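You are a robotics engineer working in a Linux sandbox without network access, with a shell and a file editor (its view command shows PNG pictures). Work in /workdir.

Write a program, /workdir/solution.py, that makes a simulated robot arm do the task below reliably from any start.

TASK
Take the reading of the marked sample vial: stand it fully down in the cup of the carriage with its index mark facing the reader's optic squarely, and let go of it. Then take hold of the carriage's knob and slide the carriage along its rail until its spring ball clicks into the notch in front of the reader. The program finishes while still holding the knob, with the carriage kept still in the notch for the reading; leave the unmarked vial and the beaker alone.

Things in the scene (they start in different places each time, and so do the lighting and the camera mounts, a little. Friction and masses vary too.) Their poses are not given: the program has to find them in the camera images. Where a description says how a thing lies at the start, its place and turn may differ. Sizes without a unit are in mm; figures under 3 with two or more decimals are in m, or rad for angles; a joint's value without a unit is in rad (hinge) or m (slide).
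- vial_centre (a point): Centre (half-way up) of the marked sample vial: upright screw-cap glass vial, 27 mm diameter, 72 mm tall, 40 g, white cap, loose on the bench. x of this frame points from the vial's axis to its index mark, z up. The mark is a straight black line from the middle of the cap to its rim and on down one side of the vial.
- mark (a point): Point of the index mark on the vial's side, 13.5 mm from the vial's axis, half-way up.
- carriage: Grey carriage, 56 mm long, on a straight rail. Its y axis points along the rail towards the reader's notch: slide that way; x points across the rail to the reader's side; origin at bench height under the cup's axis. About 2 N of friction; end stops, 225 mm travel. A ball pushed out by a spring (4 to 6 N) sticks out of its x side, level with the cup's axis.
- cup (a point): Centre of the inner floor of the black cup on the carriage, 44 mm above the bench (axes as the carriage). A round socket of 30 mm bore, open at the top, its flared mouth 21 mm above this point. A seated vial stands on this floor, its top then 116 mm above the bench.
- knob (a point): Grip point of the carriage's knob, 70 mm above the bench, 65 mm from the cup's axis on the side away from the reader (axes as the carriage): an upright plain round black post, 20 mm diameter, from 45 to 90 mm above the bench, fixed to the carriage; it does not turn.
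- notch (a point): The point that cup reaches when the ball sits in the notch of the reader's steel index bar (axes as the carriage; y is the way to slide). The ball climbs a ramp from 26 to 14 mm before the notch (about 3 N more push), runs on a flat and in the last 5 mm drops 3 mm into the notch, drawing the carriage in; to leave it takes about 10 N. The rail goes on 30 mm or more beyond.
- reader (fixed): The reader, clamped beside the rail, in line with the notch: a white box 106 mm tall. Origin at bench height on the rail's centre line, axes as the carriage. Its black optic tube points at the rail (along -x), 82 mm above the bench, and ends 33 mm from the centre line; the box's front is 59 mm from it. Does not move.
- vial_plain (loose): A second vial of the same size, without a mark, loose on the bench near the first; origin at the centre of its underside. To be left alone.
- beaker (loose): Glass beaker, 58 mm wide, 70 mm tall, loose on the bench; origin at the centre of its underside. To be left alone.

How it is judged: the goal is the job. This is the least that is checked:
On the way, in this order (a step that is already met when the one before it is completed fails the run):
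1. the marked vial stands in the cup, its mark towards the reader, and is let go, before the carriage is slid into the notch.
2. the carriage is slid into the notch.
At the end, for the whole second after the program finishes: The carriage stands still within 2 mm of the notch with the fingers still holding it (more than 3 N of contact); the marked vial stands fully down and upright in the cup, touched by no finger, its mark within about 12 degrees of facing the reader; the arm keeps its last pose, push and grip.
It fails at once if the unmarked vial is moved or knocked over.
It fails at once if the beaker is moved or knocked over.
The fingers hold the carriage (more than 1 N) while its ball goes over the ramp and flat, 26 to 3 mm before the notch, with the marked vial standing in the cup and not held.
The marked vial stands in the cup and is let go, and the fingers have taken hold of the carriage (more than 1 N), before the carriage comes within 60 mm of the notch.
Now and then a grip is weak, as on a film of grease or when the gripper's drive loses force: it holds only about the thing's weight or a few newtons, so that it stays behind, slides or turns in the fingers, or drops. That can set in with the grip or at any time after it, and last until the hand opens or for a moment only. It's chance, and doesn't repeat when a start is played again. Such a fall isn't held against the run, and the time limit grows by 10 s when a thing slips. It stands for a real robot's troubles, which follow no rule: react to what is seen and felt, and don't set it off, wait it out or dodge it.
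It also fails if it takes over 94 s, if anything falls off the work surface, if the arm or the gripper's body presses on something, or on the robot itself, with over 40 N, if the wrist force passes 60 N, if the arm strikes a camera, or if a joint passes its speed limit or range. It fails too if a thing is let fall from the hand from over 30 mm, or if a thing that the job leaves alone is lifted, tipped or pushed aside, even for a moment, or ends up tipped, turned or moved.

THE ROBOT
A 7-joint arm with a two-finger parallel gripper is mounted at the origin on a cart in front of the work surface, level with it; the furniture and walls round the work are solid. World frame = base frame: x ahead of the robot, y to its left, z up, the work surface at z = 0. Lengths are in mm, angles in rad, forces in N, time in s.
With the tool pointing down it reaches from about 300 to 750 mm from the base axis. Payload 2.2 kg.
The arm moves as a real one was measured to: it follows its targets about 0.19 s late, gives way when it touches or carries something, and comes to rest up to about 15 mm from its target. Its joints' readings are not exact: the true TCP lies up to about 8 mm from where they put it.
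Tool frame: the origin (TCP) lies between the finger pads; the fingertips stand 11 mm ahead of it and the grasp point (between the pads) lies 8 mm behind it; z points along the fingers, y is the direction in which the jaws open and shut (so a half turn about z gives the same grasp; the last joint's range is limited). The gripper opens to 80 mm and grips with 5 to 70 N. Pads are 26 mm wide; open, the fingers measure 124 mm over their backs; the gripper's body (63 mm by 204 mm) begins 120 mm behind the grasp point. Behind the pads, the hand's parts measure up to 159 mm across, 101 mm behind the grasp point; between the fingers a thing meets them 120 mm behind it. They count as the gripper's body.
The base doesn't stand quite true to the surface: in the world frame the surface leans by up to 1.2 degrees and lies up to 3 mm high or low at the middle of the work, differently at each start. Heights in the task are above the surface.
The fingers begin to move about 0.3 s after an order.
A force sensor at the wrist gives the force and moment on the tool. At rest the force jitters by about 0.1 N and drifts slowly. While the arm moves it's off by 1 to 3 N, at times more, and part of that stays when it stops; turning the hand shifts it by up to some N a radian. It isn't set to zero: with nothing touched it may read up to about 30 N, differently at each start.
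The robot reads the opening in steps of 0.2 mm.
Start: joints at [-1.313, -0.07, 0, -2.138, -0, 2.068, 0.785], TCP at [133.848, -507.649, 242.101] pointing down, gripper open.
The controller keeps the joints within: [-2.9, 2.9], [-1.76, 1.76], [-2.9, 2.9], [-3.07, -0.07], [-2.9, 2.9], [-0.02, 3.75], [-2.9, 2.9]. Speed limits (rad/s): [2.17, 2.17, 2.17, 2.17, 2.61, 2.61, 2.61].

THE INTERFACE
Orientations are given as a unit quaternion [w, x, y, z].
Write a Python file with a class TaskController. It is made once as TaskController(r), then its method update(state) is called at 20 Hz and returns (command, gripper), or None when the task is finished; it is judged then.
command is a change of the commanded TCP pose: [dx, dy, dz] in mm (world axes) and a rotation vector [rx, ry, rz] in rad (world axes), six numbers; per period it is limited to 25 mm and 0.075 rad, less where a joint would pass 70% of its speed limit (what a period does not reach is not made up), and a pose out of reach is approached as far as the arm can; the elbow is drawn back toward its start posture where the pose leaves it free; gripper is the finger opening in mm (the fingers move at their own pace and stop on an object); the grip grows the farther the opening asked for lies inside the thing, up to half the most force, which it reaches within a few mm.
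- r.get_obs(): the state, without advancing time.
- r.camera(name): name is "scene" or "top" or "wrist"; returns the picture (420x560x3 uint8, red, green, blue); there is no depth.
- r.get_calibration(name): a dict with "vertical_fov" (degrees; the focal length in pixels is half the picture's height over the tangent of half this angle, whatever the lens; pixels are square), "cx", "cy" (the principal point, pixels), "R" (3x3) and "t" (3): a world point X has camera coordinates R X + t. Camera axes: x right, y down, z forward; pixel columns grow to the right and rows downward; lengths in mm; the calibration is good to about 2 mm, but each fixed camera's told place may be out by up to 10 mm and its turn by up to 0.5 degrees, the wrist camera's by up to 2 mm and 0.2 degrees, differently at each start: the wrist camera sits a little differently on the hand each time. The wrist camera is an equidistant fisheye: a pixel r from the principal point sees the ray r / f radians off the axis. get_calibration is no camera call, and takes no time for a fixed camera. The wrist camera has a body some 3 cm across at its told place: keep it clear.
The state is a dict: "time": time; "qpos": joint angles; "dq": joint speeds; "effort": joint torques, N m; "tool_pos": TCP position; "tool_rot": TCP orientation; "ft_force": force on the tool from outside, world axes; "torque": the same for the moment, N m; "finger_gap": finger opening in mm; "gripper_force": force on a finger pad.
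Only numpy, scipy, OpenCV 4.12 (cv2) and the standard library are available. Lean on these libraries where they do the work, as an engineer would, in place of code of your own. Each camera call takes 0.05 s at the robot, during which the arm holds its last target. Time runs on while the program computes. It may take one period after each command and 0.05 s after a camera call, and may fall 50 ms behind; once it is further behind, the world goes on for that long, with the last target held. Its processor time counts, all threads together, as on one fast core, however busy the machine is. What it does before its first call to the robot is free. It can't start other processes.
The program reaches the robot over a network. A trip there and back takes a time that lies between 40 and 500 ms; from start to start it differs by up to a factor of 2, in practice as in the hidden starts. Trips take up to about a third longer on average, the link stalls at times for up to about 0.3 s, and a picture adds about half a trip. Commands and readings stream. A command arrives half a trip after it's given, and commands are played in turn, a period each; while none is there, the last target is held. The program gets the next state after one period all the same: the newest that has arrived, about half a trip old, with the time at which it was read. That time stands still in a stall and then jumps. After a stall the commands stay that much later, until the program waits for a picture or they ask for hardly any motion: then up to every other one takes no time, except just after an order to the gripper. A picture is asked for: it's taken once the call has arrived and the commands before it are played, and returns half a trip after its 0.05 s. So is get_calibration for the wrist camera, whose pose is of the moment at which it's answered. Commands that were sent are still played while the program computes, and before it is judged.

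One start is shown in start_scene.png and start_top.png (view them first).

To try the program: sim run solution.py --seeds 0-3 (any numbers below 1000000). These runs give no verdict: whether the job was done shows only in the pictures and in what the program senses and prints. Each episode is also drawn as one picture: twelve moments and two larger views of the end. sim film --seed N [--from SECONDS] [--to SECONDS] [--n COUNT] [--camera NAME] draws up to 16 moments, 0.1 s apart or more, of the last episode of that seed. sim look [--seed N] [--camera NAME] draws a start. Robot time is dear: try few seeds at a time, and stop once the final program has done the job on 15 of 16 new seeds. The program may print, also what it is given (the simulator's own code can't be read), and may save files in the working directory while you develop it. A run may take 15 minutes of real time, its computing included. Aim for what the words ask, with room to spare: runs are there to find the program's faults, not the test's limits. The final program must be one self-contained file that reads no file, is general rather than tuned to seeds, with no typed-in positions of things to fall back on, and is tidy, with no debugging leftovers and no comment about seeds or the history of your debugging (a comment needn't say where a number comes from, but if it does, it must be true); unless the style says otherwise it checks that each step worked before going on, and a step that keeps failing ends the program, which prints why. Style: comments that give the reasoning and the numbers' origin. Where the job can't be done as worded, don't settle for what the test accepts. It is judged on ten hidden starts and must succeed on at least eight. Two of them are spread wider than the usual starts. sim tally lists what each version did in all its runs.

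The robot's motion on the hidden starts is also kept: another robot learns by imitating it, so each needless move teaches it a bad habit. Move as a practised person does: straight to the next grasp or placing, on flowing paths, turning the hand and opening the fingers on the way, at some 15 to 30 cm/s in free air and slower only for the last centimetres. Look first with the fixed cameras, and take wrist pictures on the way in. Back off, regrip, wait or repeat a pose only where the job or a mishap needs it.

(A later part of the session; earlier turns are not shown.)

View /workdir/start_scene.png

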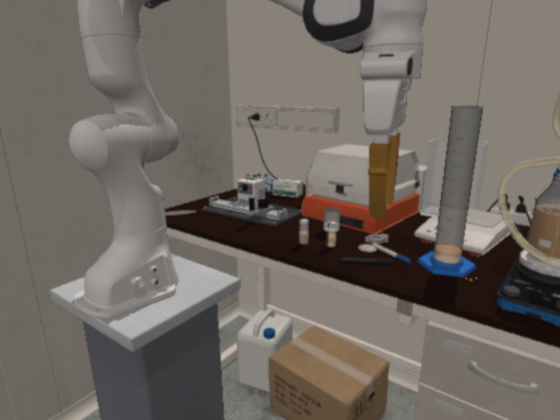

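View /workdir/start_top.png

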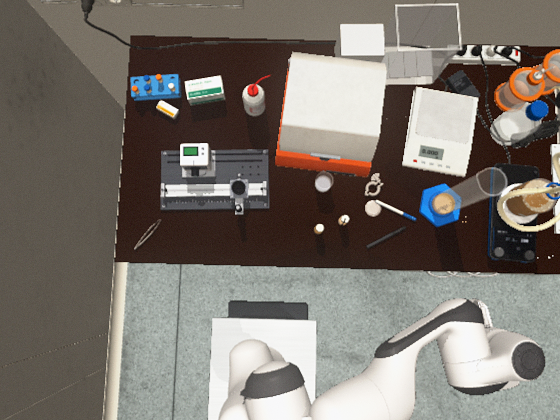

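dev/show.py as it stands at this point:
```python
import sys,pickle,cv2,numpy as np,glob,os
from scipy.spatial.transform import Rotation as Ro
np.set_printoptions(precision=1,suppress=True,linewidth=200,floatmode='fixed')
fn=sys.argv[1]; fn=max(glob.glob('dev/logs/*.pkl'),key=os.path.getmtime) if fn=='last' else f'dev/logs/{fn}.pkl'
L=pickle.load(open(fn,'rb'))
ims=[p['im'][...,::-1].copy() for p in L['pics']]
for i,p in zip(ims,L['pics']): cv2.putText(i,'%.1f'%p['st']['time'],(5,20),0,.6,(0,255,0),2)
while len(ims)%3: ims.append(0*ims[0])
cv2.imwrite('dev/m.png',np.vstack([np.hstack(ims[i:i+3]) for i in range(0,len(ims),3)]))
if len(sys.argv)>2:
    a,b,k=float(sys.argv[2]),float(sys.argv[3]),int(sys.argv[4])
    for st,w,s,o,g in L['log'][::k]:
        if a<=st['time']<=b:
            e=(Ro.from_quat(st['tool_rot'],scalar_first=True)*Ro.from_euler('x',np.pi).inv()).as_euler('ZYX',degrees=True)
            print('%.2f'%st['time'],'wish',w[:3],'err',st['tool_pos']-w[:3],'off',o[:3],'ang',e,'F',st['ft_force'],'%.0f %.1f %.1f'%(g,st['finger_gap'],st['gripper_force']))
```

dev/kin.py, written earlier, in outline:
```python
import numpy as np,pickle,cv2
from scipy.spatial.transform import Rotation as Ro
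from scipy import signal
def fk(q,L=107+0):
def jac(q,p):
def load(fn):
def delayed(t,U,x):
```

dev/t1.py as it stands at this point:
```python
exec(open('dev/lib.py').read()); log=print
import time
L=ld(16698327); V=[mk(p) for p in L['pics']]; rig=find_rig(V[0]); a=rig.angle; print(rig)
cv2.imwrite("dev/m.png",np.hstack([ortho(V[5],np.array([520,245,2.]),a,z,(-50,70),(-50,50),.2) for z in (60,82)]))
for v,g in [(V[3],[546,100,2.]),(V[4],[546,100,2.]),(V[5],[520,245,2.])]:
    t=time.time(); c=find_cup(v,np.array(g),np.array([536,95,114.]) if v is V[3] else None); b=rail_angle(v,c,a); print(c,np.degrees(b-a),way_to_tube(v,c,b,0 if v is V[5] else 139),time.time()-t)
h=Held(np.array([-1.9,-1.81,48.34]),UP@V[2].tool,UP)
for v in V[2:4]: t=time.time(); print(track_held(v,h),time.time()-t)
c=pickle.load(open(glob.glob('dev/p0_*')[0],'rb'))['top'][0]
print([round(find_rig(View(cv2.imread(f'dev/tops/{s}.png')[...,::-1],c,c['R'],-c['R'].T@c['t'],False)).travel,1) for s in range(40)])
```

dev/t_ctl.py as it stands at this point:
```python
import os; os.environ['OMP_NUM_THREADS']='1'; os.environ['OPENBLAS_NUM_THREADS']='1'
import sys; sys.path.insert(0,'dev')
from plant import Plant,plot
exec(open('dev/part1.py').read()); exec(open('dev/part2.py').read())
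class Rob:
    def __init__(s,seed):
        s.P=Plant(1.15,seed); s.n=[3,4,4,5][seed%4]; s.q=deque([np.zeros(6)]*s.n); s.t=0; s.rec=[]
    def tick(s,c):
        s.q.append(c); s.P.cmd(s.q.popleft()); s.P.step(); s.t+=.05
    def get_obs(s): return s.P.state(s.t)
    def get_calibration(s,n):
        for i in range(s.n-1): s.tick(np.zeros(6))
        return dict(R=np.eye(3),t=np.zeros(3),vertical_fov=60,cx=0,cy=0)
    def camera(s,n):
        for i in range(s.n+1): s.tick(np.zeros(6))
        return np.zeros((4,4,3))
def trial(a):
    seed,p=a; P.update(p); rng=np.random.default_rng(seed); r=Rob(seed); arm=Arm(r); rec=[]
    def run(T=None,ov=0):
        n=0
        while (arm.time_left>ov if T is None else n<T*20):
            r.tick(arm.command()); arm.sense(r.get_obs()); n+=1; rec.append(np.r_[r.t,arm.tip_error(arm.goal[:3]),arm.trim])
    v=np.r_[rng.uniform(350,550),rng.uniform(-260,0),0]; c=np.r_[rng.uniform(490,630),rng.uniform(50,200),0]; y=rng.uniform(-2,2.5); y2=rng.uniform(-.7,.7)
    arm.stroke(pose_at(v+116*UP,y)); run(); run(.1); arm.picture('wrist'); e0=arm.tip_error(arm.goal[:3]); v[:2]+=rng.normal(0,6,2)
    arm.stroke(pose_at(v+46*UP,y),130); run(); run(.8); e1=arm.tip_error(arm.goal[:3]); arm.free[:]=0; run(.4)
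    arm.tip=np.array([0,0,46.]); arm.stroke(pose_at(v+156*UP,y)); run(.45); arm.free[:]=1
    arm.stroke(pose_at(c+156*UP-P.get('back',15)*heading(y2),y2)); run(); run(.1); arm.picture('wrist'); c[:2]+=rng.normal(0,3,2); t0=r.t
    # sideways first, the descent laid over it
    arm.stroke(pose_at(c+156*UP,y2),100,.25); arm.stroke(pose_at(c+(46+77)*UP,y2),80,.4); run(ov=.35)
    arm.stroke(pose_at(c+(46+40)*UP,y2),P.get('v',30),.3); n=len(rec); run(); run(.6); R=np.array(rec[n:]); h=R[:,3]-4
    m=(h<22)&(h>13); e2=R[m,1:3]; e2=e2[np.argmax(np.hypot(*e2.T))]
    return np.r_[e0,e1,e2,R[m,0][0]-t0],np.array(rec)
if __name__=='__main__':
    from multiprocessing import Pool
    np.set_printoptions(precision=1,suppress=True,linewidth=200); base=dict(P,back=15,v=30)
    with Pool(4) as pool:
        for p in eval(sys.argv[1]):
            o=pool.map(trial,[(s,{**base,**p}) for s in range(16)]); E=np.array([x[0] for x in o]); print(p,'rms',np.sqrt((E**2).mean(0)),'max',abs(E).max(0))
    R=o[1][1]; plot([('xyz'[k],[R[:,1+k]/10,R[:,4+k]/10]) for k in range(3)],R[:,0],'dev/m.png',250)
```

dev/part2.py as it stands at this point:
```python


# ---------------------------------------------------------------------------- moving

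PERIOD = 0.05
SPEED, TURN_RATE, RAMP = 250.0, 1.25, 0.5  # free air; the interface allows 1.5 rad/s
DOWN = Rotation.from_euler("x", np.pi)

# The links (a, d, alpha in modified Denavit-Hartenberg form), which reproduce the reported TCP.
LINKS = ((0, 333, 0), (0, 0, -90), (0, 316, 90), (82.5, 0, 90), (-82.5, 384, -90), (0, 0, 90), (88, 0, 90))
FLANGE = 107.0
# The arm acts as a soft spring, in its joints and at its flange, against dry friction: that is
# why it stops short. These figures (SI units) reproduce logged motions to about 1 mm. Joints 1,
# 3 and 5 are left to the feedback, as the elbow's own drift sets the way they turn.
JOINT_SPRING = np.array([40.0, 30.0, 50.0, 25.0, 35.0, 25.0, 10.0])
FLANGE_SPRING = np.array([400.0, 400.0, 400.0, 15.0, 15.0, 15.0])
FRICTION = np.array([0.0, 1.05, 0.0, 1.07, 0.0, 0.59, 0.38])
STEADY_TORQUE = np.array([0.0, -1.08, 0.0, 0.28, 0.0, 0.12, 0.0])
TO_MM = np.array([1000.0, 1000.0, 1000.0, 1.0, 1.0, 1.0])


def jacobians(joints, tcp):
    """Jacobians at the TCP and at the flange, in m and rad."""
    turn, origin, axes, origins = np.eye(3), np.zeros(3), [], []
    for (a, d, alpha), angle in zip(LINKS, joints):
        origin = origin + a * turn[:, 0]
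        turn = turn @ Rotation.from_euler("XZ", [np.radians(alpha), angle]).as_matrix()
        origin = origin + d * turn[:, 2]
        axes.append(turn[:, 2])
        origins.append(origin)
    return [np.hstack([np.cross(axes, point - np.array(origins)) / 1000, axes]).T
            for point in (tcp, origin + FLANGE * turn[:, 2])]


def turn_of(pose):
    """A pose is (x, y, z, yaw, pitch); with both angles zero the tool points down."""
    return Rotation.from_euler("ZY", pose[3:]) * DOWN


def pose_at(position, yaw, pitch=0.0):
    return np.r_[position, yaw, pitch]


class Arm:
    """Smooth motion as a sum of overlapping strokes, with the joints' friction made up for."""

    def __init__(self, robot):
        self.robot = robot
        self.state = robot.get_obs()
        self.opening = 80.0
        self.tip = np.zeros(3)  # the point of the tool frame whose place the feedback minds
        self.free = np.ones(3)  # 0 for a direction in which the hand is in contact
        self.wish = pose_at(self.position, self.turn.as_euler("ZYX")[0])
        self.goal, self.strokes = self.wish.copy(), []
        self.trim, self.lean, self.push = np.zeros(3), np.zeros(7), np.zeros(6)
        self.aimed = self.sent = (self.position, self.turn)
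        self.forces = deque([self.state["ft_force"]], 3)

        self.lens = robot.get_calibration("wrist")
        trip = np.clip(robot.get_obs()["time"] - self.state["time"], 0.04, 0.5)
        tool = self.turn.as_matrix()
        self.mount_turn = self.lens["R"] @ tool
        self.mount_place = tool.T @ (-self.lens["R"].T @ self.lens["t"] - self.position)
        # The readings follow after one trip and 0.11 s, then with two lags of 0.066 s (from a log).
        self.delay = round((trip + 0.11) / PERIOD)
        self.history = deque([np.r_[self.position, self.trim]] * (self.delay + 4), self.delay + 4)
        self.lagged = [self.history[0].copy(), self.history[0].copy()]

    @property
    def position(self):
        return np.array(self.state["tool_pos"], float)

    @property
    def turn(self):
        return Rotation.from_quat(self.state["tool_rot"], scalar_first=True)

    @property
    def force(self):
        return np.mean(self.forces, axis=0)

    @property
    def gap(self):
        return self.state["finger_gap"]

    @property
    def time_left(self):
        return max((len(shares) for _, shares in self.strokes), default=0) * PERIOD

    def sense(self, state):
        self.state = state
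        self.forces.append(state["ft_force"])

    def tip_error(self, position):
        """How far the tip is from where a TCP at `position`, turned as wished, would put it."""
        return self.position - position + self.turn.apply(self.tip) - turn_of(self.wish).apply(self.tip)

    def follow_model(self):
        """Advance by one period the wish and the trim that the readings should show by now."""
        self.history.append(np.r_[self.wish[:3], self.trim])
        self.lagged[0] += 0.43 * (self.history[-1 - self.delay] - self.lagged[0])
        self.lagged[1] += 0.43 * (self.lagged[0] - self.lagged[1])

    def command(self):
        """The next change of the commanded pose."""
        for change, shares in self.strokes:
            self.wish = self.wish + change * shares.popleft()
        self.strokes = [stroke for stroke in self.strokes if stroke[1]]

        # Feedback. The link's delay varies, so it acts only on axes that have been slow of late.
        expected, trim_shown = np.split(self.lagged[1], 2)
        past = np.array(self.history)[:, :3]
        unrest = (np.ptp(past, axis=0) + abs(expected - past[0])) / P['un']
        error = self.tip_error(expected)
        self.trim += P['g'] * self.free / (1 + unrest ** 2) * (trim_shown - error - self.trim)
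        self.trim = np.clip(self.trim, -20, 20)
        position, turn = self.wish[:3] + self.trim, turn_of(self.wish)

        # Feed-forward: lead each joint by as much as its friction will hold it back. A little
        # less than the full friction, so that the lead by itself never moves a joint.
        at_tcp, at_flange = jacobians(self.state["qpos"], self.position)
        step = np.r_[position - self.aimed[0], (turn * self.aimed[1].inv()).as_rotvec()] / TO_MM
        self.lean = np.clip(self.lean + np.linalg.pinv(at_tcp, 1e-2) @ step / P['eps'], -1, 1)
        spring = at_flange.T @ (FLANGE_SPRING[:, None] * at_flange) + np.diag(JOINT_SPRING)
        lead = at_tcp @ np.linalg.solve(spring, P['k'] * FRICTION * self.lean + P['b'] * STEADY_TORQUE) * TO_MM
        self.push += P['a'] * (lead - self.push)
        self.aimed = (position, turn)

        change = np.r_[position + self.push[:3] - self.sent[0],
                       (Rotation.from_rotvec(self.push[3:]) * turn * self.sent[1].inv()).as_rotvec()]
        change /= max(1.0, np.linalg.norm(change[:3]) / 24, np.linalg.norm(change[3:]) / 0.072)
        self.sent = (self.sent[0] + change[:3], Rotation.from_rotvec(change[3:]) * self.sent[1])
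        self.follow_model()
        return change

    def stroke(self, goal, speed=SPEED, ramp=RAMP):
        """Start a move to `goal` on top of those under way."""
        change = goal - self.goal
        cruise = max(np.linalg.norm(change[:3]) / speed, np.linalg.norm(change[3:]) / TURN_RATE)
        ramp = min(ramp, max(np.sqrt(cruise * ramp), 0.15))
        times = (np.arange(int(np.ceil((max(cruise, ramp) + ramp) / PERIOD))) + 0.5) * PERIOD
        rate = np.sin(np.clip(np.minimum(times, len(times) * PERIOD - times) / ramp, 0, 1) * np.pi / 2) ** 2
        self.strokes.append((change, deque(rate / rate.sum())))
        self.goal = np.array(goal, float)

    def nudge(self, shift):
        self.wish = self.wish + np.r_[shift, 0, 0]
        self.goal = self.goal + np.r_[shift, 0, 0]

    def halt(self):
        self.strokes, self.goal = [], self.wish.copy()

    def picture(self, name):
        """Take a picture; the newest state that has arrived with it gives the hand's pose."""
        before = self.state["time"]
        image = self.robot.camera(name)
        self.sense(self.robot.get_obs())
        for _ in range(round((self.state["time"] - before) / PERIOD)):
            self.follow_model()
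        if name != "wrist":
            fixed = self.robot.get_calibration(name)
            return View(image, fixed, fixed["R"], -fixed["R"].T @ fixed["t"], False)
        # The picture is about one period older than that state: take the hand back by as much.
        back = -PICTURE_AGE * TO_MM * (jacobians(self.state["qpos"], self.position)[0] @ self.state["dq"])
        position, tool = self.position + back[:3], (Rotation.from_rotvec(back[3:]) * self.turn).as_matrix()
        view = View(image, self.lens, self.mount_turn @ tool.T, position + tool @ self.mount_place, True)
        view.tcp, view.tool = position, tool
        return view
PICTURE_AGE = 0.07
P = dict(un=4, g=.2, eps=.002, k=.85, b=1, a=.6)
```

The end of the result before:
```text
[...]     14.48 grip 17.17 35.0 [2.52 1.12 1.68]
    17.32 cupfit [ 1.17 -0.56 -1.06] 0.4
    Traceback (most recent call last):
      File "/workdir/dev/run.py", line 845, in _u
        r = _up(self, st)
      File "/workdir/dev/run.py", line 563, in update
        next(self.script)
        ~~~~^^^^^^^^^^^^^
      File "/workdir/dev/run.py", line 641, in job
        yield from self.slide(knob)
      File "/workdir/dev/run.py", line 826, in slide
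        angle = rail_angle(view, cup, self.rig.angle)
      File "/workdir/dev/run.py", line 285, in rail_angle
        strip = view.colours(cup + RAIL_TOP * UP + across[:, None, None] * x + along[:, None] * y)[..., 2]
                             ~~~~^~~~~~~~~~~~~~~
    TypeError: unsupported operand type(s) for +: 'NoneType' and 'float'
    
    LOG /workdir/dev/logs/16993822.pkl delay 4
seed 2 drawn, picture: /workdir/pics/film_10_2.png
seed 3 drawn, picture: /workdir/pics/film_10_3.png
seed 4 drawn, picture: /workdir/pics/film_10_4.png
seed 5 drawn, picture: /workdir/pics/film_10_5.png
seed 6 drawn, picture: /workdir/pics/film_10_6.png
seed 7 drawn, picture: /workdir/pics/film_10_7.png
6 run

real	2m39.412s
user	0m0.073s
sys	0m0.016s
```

```bash
cd /workdir; python3 dev/show.py 16940058 4.9 7.5 1; cp dev/m.png dev/m2.png; cat > dev/t1.py <<'E'
exec(open('dev/lib.py').read()); log=print
o=[]
for n in (16937623,16928387,16938986,16989913,16993822):
    L=ld(n); o.append(np.vstack([cv2.resize(p['im'][60:330,160:400,::-1],None,fx=1.4,fy=1.4) for p in L['pics'][2:]]))
cv2.imwrite('dev/m.png',np.hstack(o))
E
python3 dev/t1.py
```

View /workdir/dev/m.png

View /workdir/dev/m2.png

```text
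4.90 wish [ 454.0 -123.7   42.0] err [ 3.6 -0.2  1.4] off [-0.9 -2.6 -0.5] ang [69.6 -0.8 -0.3] F [-6.5  0.5 -3.4] 10 43.6 0.0
4.95 wish [ 454.0 -123.7   42.0] err [ 3.2 -0.4  1.2] off [-0.9 -2.6 -0.5] ang [69.6 -0.8 -0.3] F [-7.0  0.7 -3.3] 10 38.8 0.0
5.00 wish [ 454.0 -123.7   42.0] err [ 2.7 -0.5  0.9] off [-0.9 -2.6 -0.5] ang [69.6 -0.7 -0.3] F [-6.8  0.7 -3.3] 10 33.9 0.0
5.05 wish [ 454.0 -123.7   42.0] err [ 2.1 -0.6  0.5] off [-0.9 -2.6 -0.5] ang [69.5 -0.7 -0.2] F [-6.8  1.0 -3.9] 10 28.8 0.0
5.10 wish [ 454.0 -123.7   42.0] err [ 1.7 -0.6  0.4] off [-0.9 -2.6 -0.5] ang [69.5 -0.7 -0.2] F [-7.3  1.2 -1.5] 10 24.3 35.4
5.15 wish [ 454.0 -123.7   42.0] err [ 1.7 -0.7  0.5] off [-0.9 -2.6 -0.5] ang [69.5 -0.7 -0.2] F [-6.7  1.0 -3.7] 10 24.3 35.0
5.20 wish [ 454.0 -123.7   42.1] err [ 1.6 -0.7  0.4] off [-0.9 -2.6 -0.5] ang [69.5 -0.7 -0.2] F [-6.7  0.6 -3.3] 10 24.3 35.0
5.41 wish [ 454.0 -123.7   42.8] err [ 1.4 -0.8 -0.5] off [-0.9 -2.6 -0.5] ang [69.6 -0.6 -0.2] F [-6.6  0.6 -3.5] 10 26.6 1.3
5.46 wish [ 454.0 -123.7   44.7] err [ 1.3 -0.7 -2.4] off [-0.9 -2.6 -0.5] ang [69.6 -0.6 -0.2] F [-6.7  0.5 -3.4] 10 26.6 1.2
5.51 wish [ 454.0 -123.7   48.2] err [ 1.2 -0.7 -5.9] off [-0.9 -2.6 -0.5] ang [69.6 -0.6 -0.2] F [-6.6  0.7 -3.3] 10 26.6 1.2
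5.56 wish [ 454.0 -123.7   53.5] err [  1.2  -0.7 -11.4] off [-0.9 -2.6 -0.5] ang [69.6 -0.6 -0.2] F [-6.6  0.7 -3.4] 10 26.6 1.2
5.61 wish [ 454.0 -123.7   60.8] err [  1.2  -0.8 -18.6] off [-0.9 -2.6 -0.5] ang [69.6 -0.6 -0.2] F [-6.6  0.7 -3.4] 10 26.6 1.2
5.66 wish [ 454.0 -123.7   69.9] err [  1.2  -0.8 -27.6] off [-0.9 -2.6 -0.5] ang [69.6 -0.6 -0.2] F [-6.8  0.9 -3.8] 10 26.6 1.2
5.71 wish [ 454.0 -123.7   80.3] err [  1.3  -0.9 -37.6] off [-0.9 -2.6 -0.5] ang [69.6 -0.6 -0.2] F [-6.5  0.5 -3.5] 10 26.6 1.2
5.76 wish [ 454.0 -123.7   91.6] err [  1.2  -0.9 -48.0] off [-0.9 -2.6 -0.5] ang [69.6 -0.5 -0.2] F [-6.2  0.5 -3.7] 10 26.6 1.2
5.81 wish [ 454.0 -123.7  103.1] err [  0.6  -1.0 -57.7] off [-1.1 -2.6 -0.5] ang [69.6 -0.5 -0.1] F [-6.5  0.5 -3.9] 10 26.6 1.2
5.86 wish [ 454.1 -123.4  114.4] err [ -0.1  -1.4 -65.7] off [-1.1 -2.5 -0.5] ang [69.7 -0.4  0.0] F [-7.6  0.0 -5.0] 10 26.6 1.2
5.91 wish [ 454.3 -122.7  124.8] err [ -0.5  -2.5 -70.9] off [-1.0 -2.3 -0.5] ang [69.7 -0.3  0.2] F [-7.8  0.2 -5.2] 10 26.6 1.2
5.96 wish [ 454.8 -121.3  133.8] err [ -0.5  -4.4 -72.8] off [-1.0 -2.1 -0.5] ang [69.8 -0.2  0.3] F [-7.5  0.1 -5.4] 10 26.4 1.2
6.01 wish [ 455.5 -119.1  141.1] err [ -0.4  -7.4 -71.0] off [-1.2 -1.9 -0.5] ang [69.8 -0.1  0.4] F [-6.9 -0.8 -4.7] 10 26.2 1.2
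6.06 wish [ 456.5 -116.1  146.5] err [ -0.2 -11.3 -65.8] off [-1.4 -1.8 -0.5] ang [69.8  0.0  0.4] F [-5.8  1.2 -5.1] 10 25.6 1.2
6.11 wish [ 457.8 -112.4  150.0] err [ -0.4 -15.9 -57.6] off [-1.6 -1.7 -0.5] ang [69.8  0.2  0.3] F [-6.9  0.8 -4.5] 10 18.6 0.0
6.16 wish [ 457.8 -112.4  150.0] err [  0.7 -16.5 -45.5] off [-1.7 -1.7 -0.5] ang [69.7  0.3  0.3] F [-6.5 -0.4 -5.4] 10 13.0 0.0
6.21 wish [ 457.8 -112.4  150.0] err [  1.5 -16.7 -33.6] off [-1.9 -1.6 -0.5] ang [69.2  0.4  0.1] F [-5.9  1.4 -3.2] 10 11.1 0.0
6.26 wish [ 457.8 -112.4  150.0] err [  2.0 -16.1 -22.5] off [-2.1 -1.6 -0.5] ang [68.3  0.6 -0.0] F [-7.0  0.0 -2.6] 10 10.3 0.0
6.31 wish [ 457.8 -112.4  150.0] err [  2.4 -14.7 -12.9] off [-2.3 -1.5 -0.5] ang [66.8  0.6 -0.2] F [-7.3 -0.9 -3.1] 10 10.2 0.0
6.36 wish [ 457.8 -112.4  150.0] err [  2.6 -12.6  -5.3] off [-2.5 -1.4 -0.6] ang [65.3  0.7 -0.4] F [-8.0  0.0 -2.5] 10 10.0 0.0
6.41 wish [ 457.8 -112.4  150.0] err [  2.7 -10.3  -0.0] off [-2.9 -1.0 -0.8] ang [64.4  0.7 -0.6] F [-5.5  0.6 -2.6] 10 10.0 0.0
6.46 wish [ 457.8 -112.4  150.0] err [ 2.7 -8.3  3.4] off [-3.2 -0.4 -1.1] ang [63.8  0.7 -0.7] F [-7.3  0.2 -3.2] 10 10.0 0.0
6.51 wish [ 457.8 -112.4  150.0] err [ 2.7 -6.9  5.1] off [-3.5  0.3 -1.6] ang [63.4  0.8 -0.8] F [-6.6  0.9 -3.0] 10 10.0 0.0
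6.56 wish [ 457.8 -112.4  150.0] err [ 2.3 -6.0  5.2] off [-3.7  0.9 -2.3] ang [63.2  0.8 -0.8] F [-6.2  0.7 -2.6] 10 10.0 0.0
6.61 wish [ 457.8 -112.4  150.0] err [ 1.1 -5.4  4.4] off [-3.7  1.3 -2.8] ang [63.0  0.8 -0.7] F [-6.7  0.4 -3.1] 10 10.0 0.0
6.66 wish [ 457.8 -112.4  150.0] err [-0.5 -4.9  3.0] off [-3.5  1.8 -3.0] ang [62.9  0.8 -0.5] F [-7.0 -0.3 -3.2] 10 10.0 0.0
6.71 wish [ 457.8 -112.4  150.0] err [-2.1 -4.5  1.6] off [-3.1  2.1 -3.0] ang [62.8  0.9 -0.4] F [-7.0  0.0 -3.7] 10 10.0 0.0
6.76 wish [ 457.8 -112.4  150.0] err [-3.3 -4.1  0.4] off [-2.5  2.5 -2.8] ang [62.7  0.9 -0.2] F [-7.1  0.5 -4.0] 10 10.0 0.0
6.81 wish [ 457.8 -112.4  150.0] err [-3.9 -3.7 -0.6] off [-2.0  2.8 -2.6] ang [62.7  0.9 -0.2] F [-7.3  0.5 -3.9] 10 10.0 0.0
6.86 wish [ 457.8 -112.4  150.0] err [-4.3 -3.2 -1.4] off [-1.6  3.0 -2.3] ang [62.7  0.9 -0.2] F [-6.9  0.3 -3.6] 10 10.0 0.0
6.91 wish [ 457.8 -112.4  150.0] err [-4.4 -2.7 -1.9] off [-1.1  3.2 -2.0] ang [62.6  0.9 -0.2] F [-6.6  0.5 -3.7] 10 10.0 0.0
6.96 wish [ 457.8 -112.4  150.0] err [-4.3 -2.2 -1.9] off [-0.8  3.4 -1.8] ang [62.6  0.9 -0.2] F [-6.3  0.0 -2.9] 10 10.0 0.0
7.01 wish [ 457.8 -112.4  150.0] err [-4.2 -1.7 -1.9] off [-0.4  3.5 -1.6] ang [62.6  0.9 -0.2] F [-6.3  0.2 -3.4] 10 10.0 0.0
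7.06 wish [ 457.8 -112.4  150.0] err [-4.0 -1.1 -1.9] off [-0.1  3.6 -1.5] ang [62.6  0.9 -0.2] F [-6.9 -0.0 -3.3] 10 10.0 0.0
7.11 wish [ 457.8 -112.4  150.0] err [-3.8 -0.7 -1.8] off [ 0.2  3.6 -1.3] ang [62.6  0.9 -0.2] F [-7.0  0.1 -3.7] 10 10.0 0.0
7.16 wish [ 457.8 -112.4  150.0] err [-3.3 -0.4 -1.6] off [ 0.2  3.7 -1.2] ang [62.6  0.8 -0.3] F [-6.8 -0.1 -3.5] 10 10.0 0.0
```

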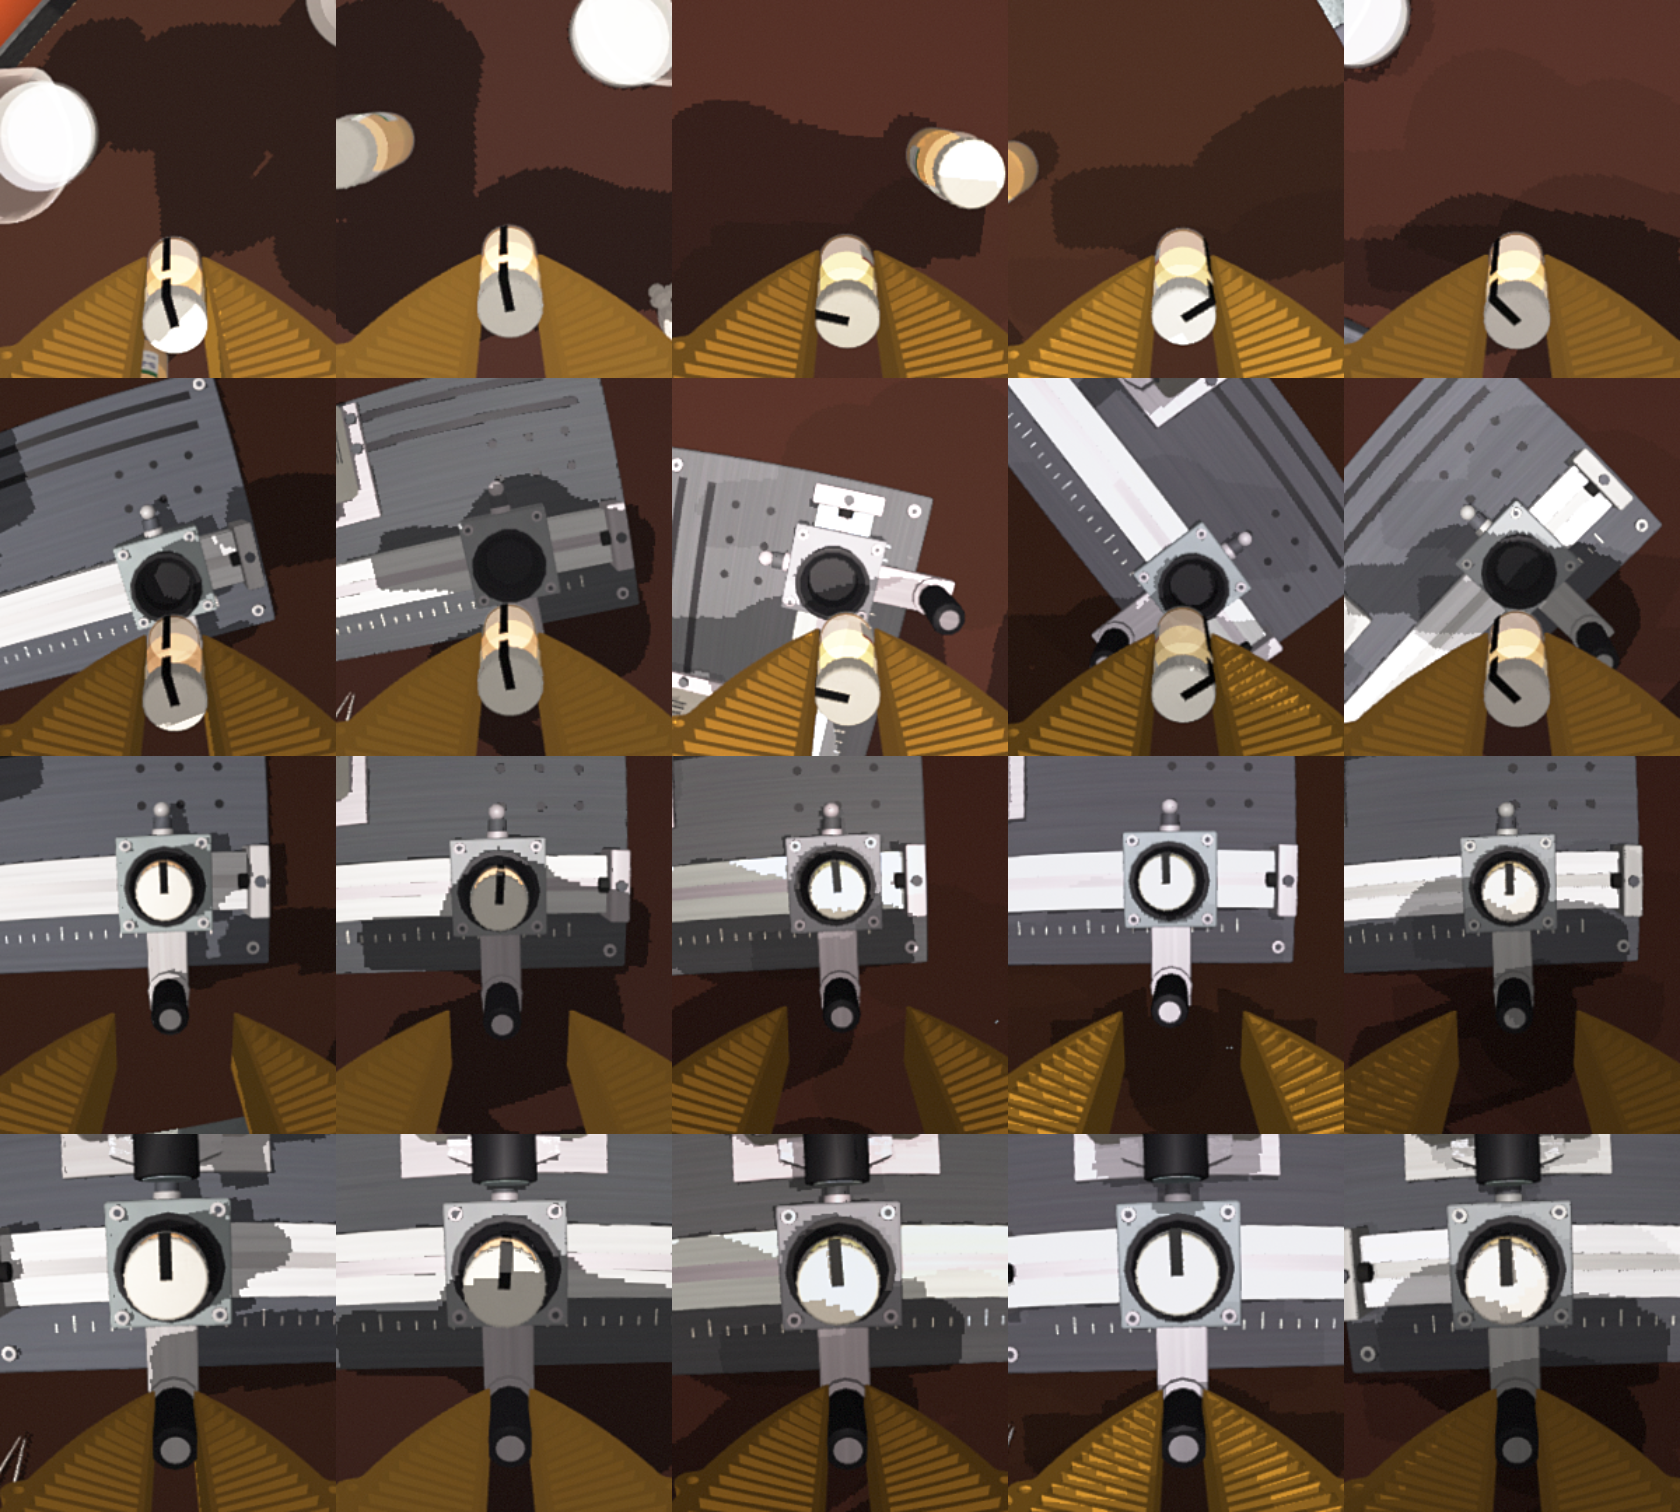

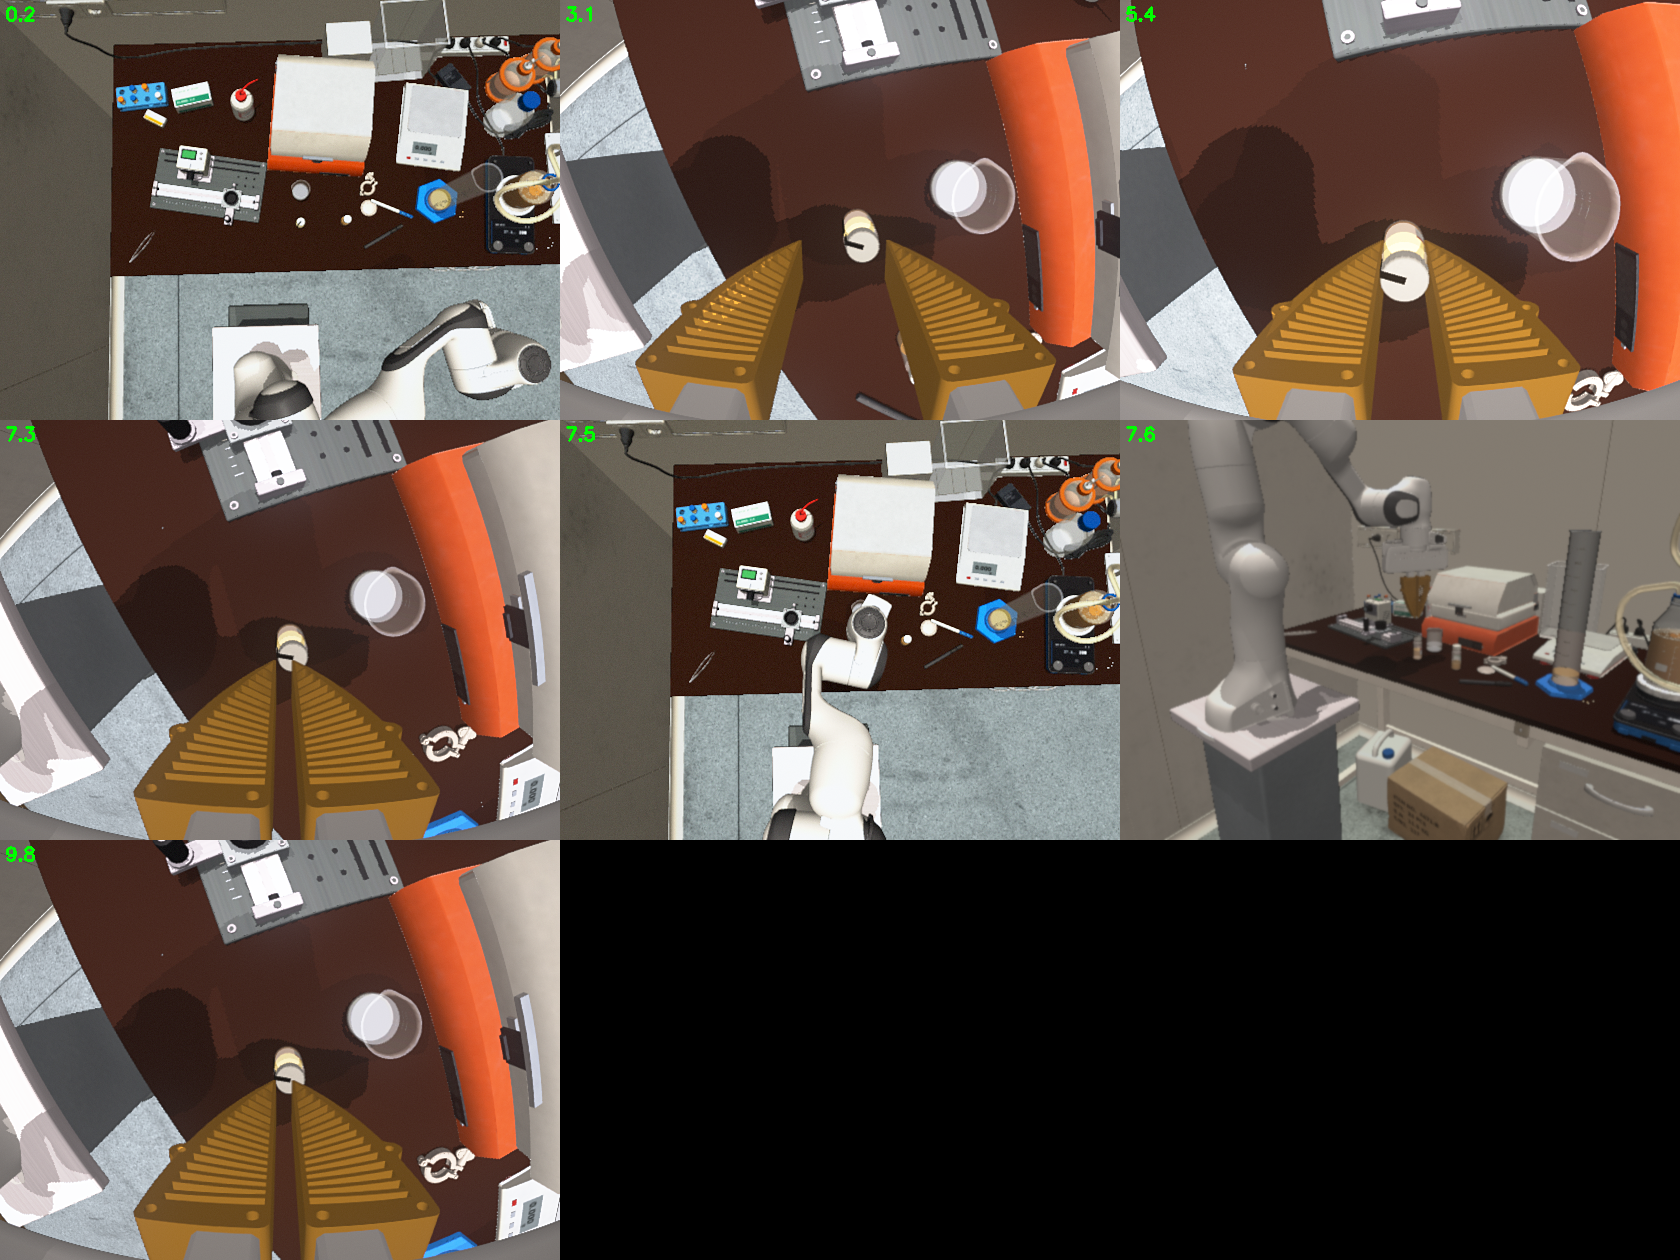

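```bash
cd /workdir; cat > dev/tr.py <<'E'
exec(open('dev/lib.py').read())
from kin import plot
rows=[]
for n in sys.argv[1:]:
    L=ld(n)['log']; t=np.array([l[0]['time'] for l in L]); W=np.array([l[1] for l in L]); P=np.array([l[0]['tool_pos'] for l in L]); T=np.array([l[3] for l in L]); tt=np.arange(2,16,.025)
    I=lambda A,d=0:np.stack([np.interp(tt-d,t,A[:,k]) for k in range(A.shape[1])],1)
    E=I(P)-I(W,.36)[:,:3]; F=np.array([l[0]['ft_force'] for l in L]); dq=np.array([l[0]['dq'] for l in L])
    rows+=[(n+' err xyz /8, z',[*(E.T/8),(I(P)[:,2]-110)/70]),('trim',list(I(T).T/8))]
plot(rows,tt,'dev/m.png',165)
E
python3 dev/tr.py 16937623 16928387 16938986 16989913 16993822
```

View /workdir/dev/m.png

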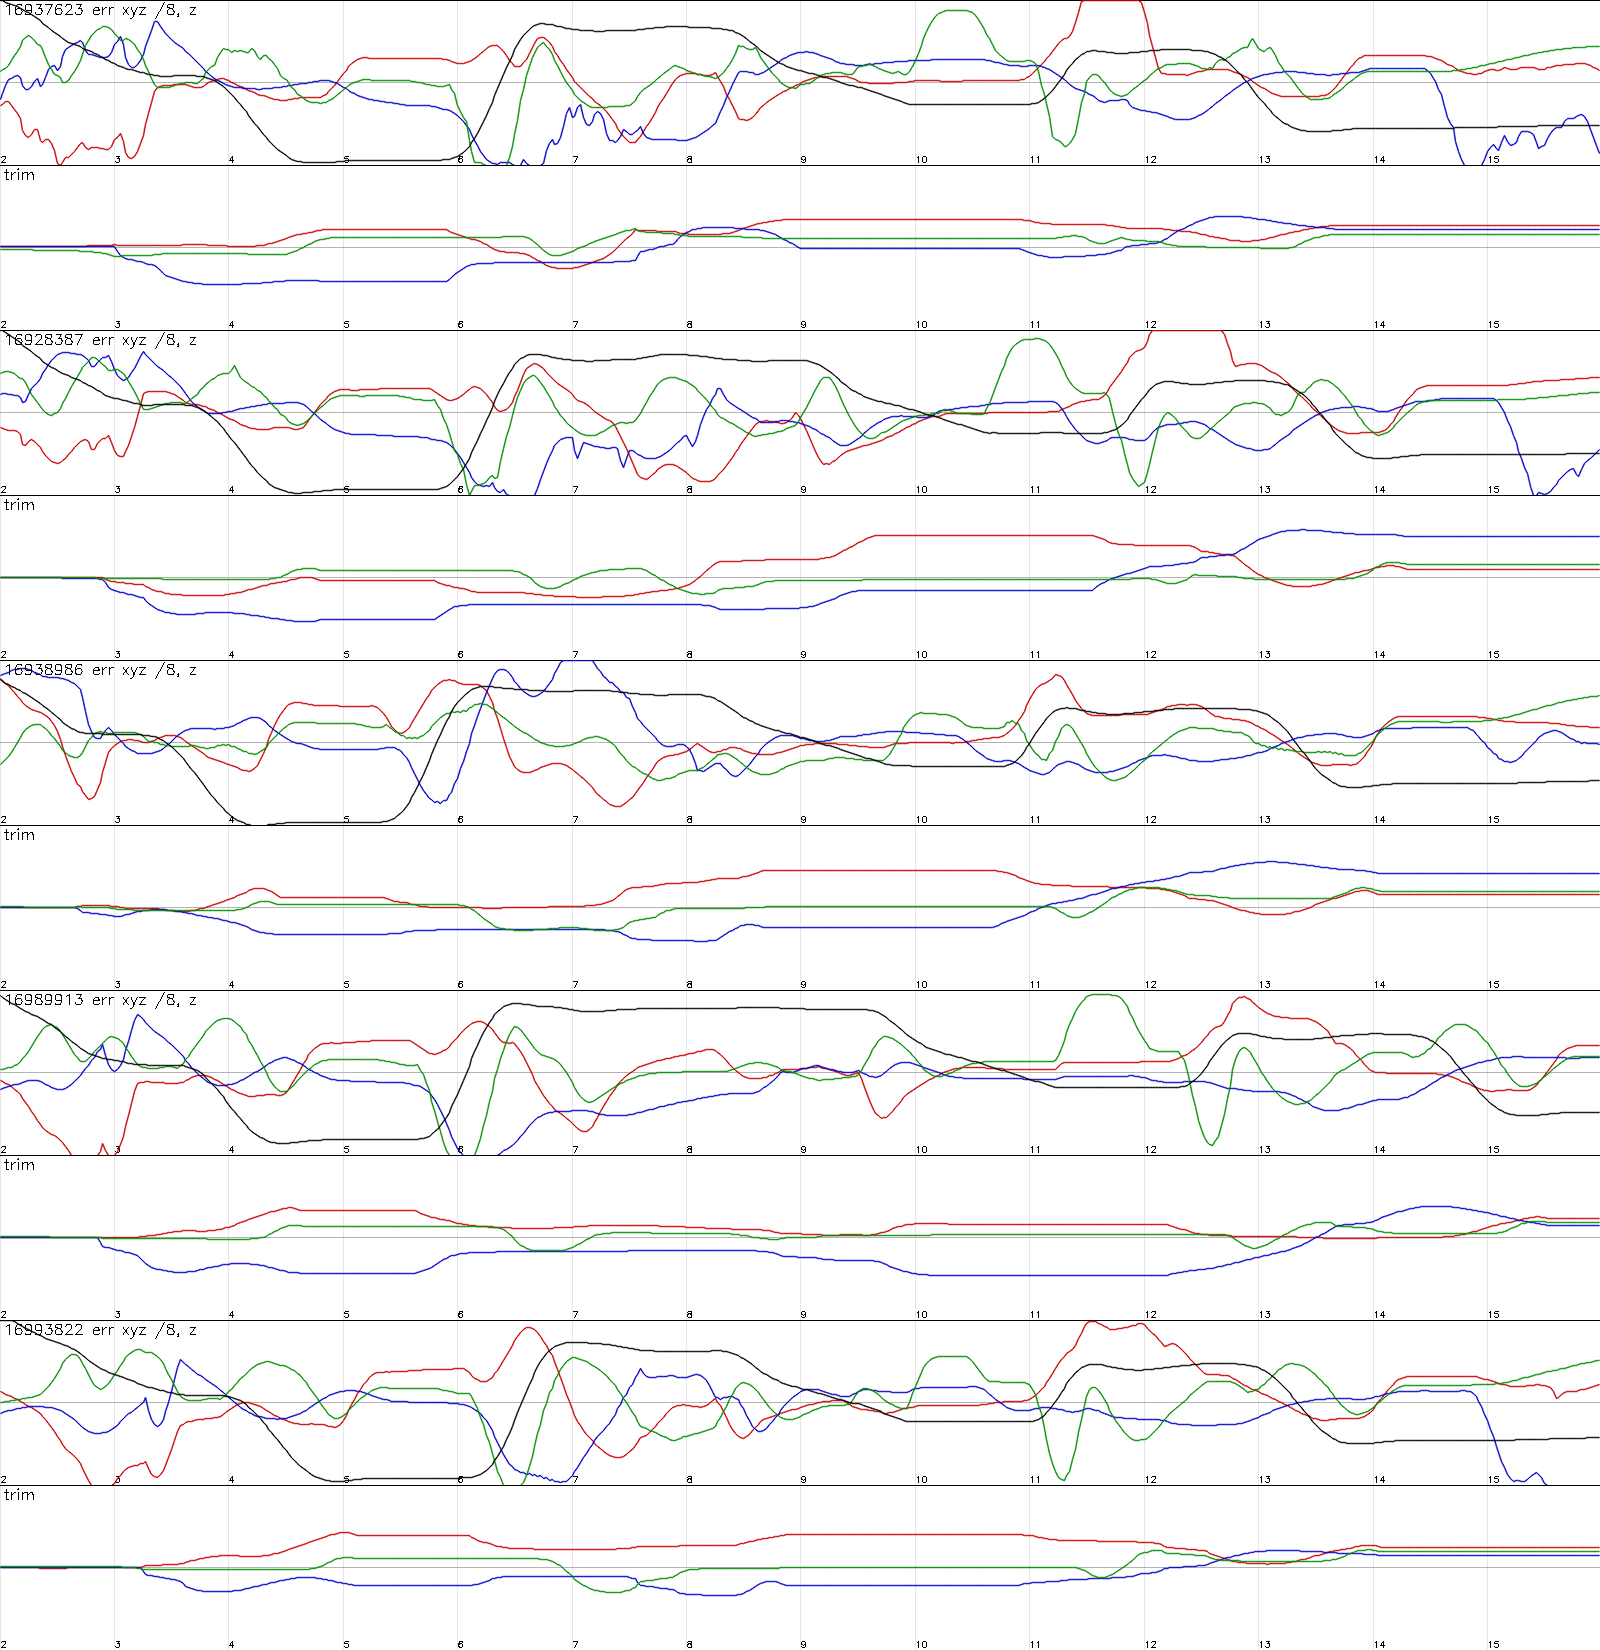

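```bash
cd /workdir; python3 - <<'E'
s=open('dev/part2.py').read()
s=s.replace('''        self.lean = np.clip(self.lean + np.linalg.pinv(at_tcp, 1e-2) @ step / 0.0015, -1, 1)
        spring = at_flange.T @ (FLANGE_SPRING[:, None] * at_flange) + np.diag(JOINT_SPRING)
        lead = at_tcp @ np.linalg.solve(spring, 0.85 * FRICTION * self.lean + STEADY_TORQUE) * TO_MM
''','''        step = np.linalg.pinv(at_tcp, 1e-2) @ step
        self.lean = np.clip(self.lean + step / 0.0015, -1, 1)
        spring = at_flange.T @ (FLANGE_SPRING[:, None] * at_flange) + np.diag(JOINT_SPRING)
        damper = at_flange.T @ (FLANGE_DAMPER[:, None] * at_flange) + np.diag(JOINT_DAMPER)
        drag = P['d'] * (damper - P['tau'] * spring) @ step / PERIOD
        lead = at_tcp @ np.linalg.solve(spring, 0.85 * FRICTION * self.lean + STEADY_TORQUE + drag) * TO_MM
''').replace("FRICTION = np","JOINT_DAMPER = np.array([5.0, 7.4, 5.0, 5.0, 3.0, 2.3, 1.0])\nFLANGE_DAMPER = np.array([37.0, 37.0, 37.0, 2.0, 2.0, 2.0])\nFRICTION = np")
s+="P=dict(d=1,tau=.14)\n"
open('dev/part2.py','w').write(s)
s=open('dev/t_ctl.py').read()
s=s.replace("arm.stroke(pose_at(v+46*UP,y),130); run(); run(.8)","arm.free[2]=0; arm.stroke(pose_at(v+46*UP,y),130); run(); run(.8)")
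s=s.replace("run(.45); arm.free[:]=1","n=len(rec); run(.7); e3=abs(np.array(rec[n:])[:,1:3]).max(0); arm.free[:]=1")
s=s.replace("    # sideways first","    arm.free[2]=0\n    # sideways first").replace("e2,R[m,0][0]-t0]","e3,e2,R[m,0][0]-t0]").replace("s.P.state(s.t)","dict(s.P.state(s.t))")
open('dev/t_ctl.py','w').write(s)
E
time python3 dev/t_ctl.py "[dict(d=0),dict(tau=.11),dict(tau=.14),dict(tau=.17),dict(tau=.2),dict(tau=.17)]"
```

```bash
cd /workdir; cat > dev/t1.py <<'E'
exec(open('dev/lib.py').read()); log=lambda *a:None
o=[]
for n,a in ((16937623,-9.8),(16928387,1.8),(16938986,-5.8),(16989913,-3),(16993822,-6.6)):
    L=ld(n); v=mk(L['pics'][-1]); a=np.radians(a); g=at_height(v.tcp+65*heading(a),v.tcp[2]-70)
    log=print; print(n); find_cup(v,g); find_cup(v,g,g+44*UP); f,s=fit_outline(v,g,CUP_RINGS,False,5.); print(f-g,s)
    im=ortho(v,g,a,62,(-40,40),(-40,40)); o.append(im)
cv2.imwrite('dev/m2.png',np.hstack(o))
E
python3 dev/t1.py
```

View /workdir/dev/m2.png

```text
{'d': 0} rms [2.2 3.  1.  2.3 1.2 1.1 2.1 3.2 1.3 0.9 1.3] max [5.9 4.2 2.5 3.5 2.4 1.7 3.3 5.2 2.2 2.4 1.4]
{'tau': 0.11} rms [2.3 3.2 1.2 1.4 1.1 1.2 1.6 3.3 0.6 0.9 1.4] max [5.8 4.4 2.9 2.4 2.5 2.  2.2 5.1 1.4 2.2 1.5]
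{'tau': 0.14} rms [2.5 3.6 1.2 1.3 1.  1.1 1.4 3.1 0.6 0.8 1.4] max [6.2 4.9 2.8 2.6 2.4 2.3 2.  5.  1.2 2.  1.5]
{'tau': 0.17} rms [2.7 3.9 1.2 1.2 1.  1.1 1.4 3.  0.7 0.8 1.4] max [6.6 5.3 2.9 2.7 2.4 2.3 1.9 4.9 1.5 1.8 1.5]
{'tau': 0.2} rms [2.9 4.1 1.2 1.2 1.  1.2 1.5 2.9 1.  0.7 1.4] max [6.9 5.7 2.9 2.6 2.3 2.6 2.1 4.8 1.9 1.5 1.5]
{'tau': 0.17} rms [2.7 3.9 1.2 1.2 1.  1.1 1.4 3.  0.7 0.8 1.4] max [6.6 5.3 2.9 2.7 2.4 2.3 1.9 4.9 1.5 1.8 1.5]

real	1m27.329s
user	5m20.673s
sys	0m0.387s
```

```text
16937623
cupfit [2.43 0.06 1.67] 0.9861111111111112
cupfit [2.49 0.1  1.05] 1.0
[-1.56  2.06  1.7 ] 0.9861111111111112
16928387
cupfit [2.39 0.38 0.05] 0.7222222222222222
cupfit [2.35 0.19 1.34] 0.8787878787878788
[-2.42  1.58 -0.01] 0.7222222222222222
16938986
cupfit [ 1.68  0.5  -4.25] 0.4166666666666667
cupfit [ 4.11 -0.82  1.27] 0.9393939393939394
[-2.89  2.37  0.18] 0.8194444444444444
16989913
cupfit [ 0.96  0.3  -0.29] 0.9861111111111112
cupfit [ 0.94  0.3  -0.01] 1.0
[-2.04  1.3  -0.28] 1.0
16993822
cupfit [ 1.2   0.05 -2.87] 0.4027777777777778
cupfit [ 3.46 -1.56  0.61] 0.8823529411764706
[-2.56  3.04  0.19] 0.8472222222222222
```

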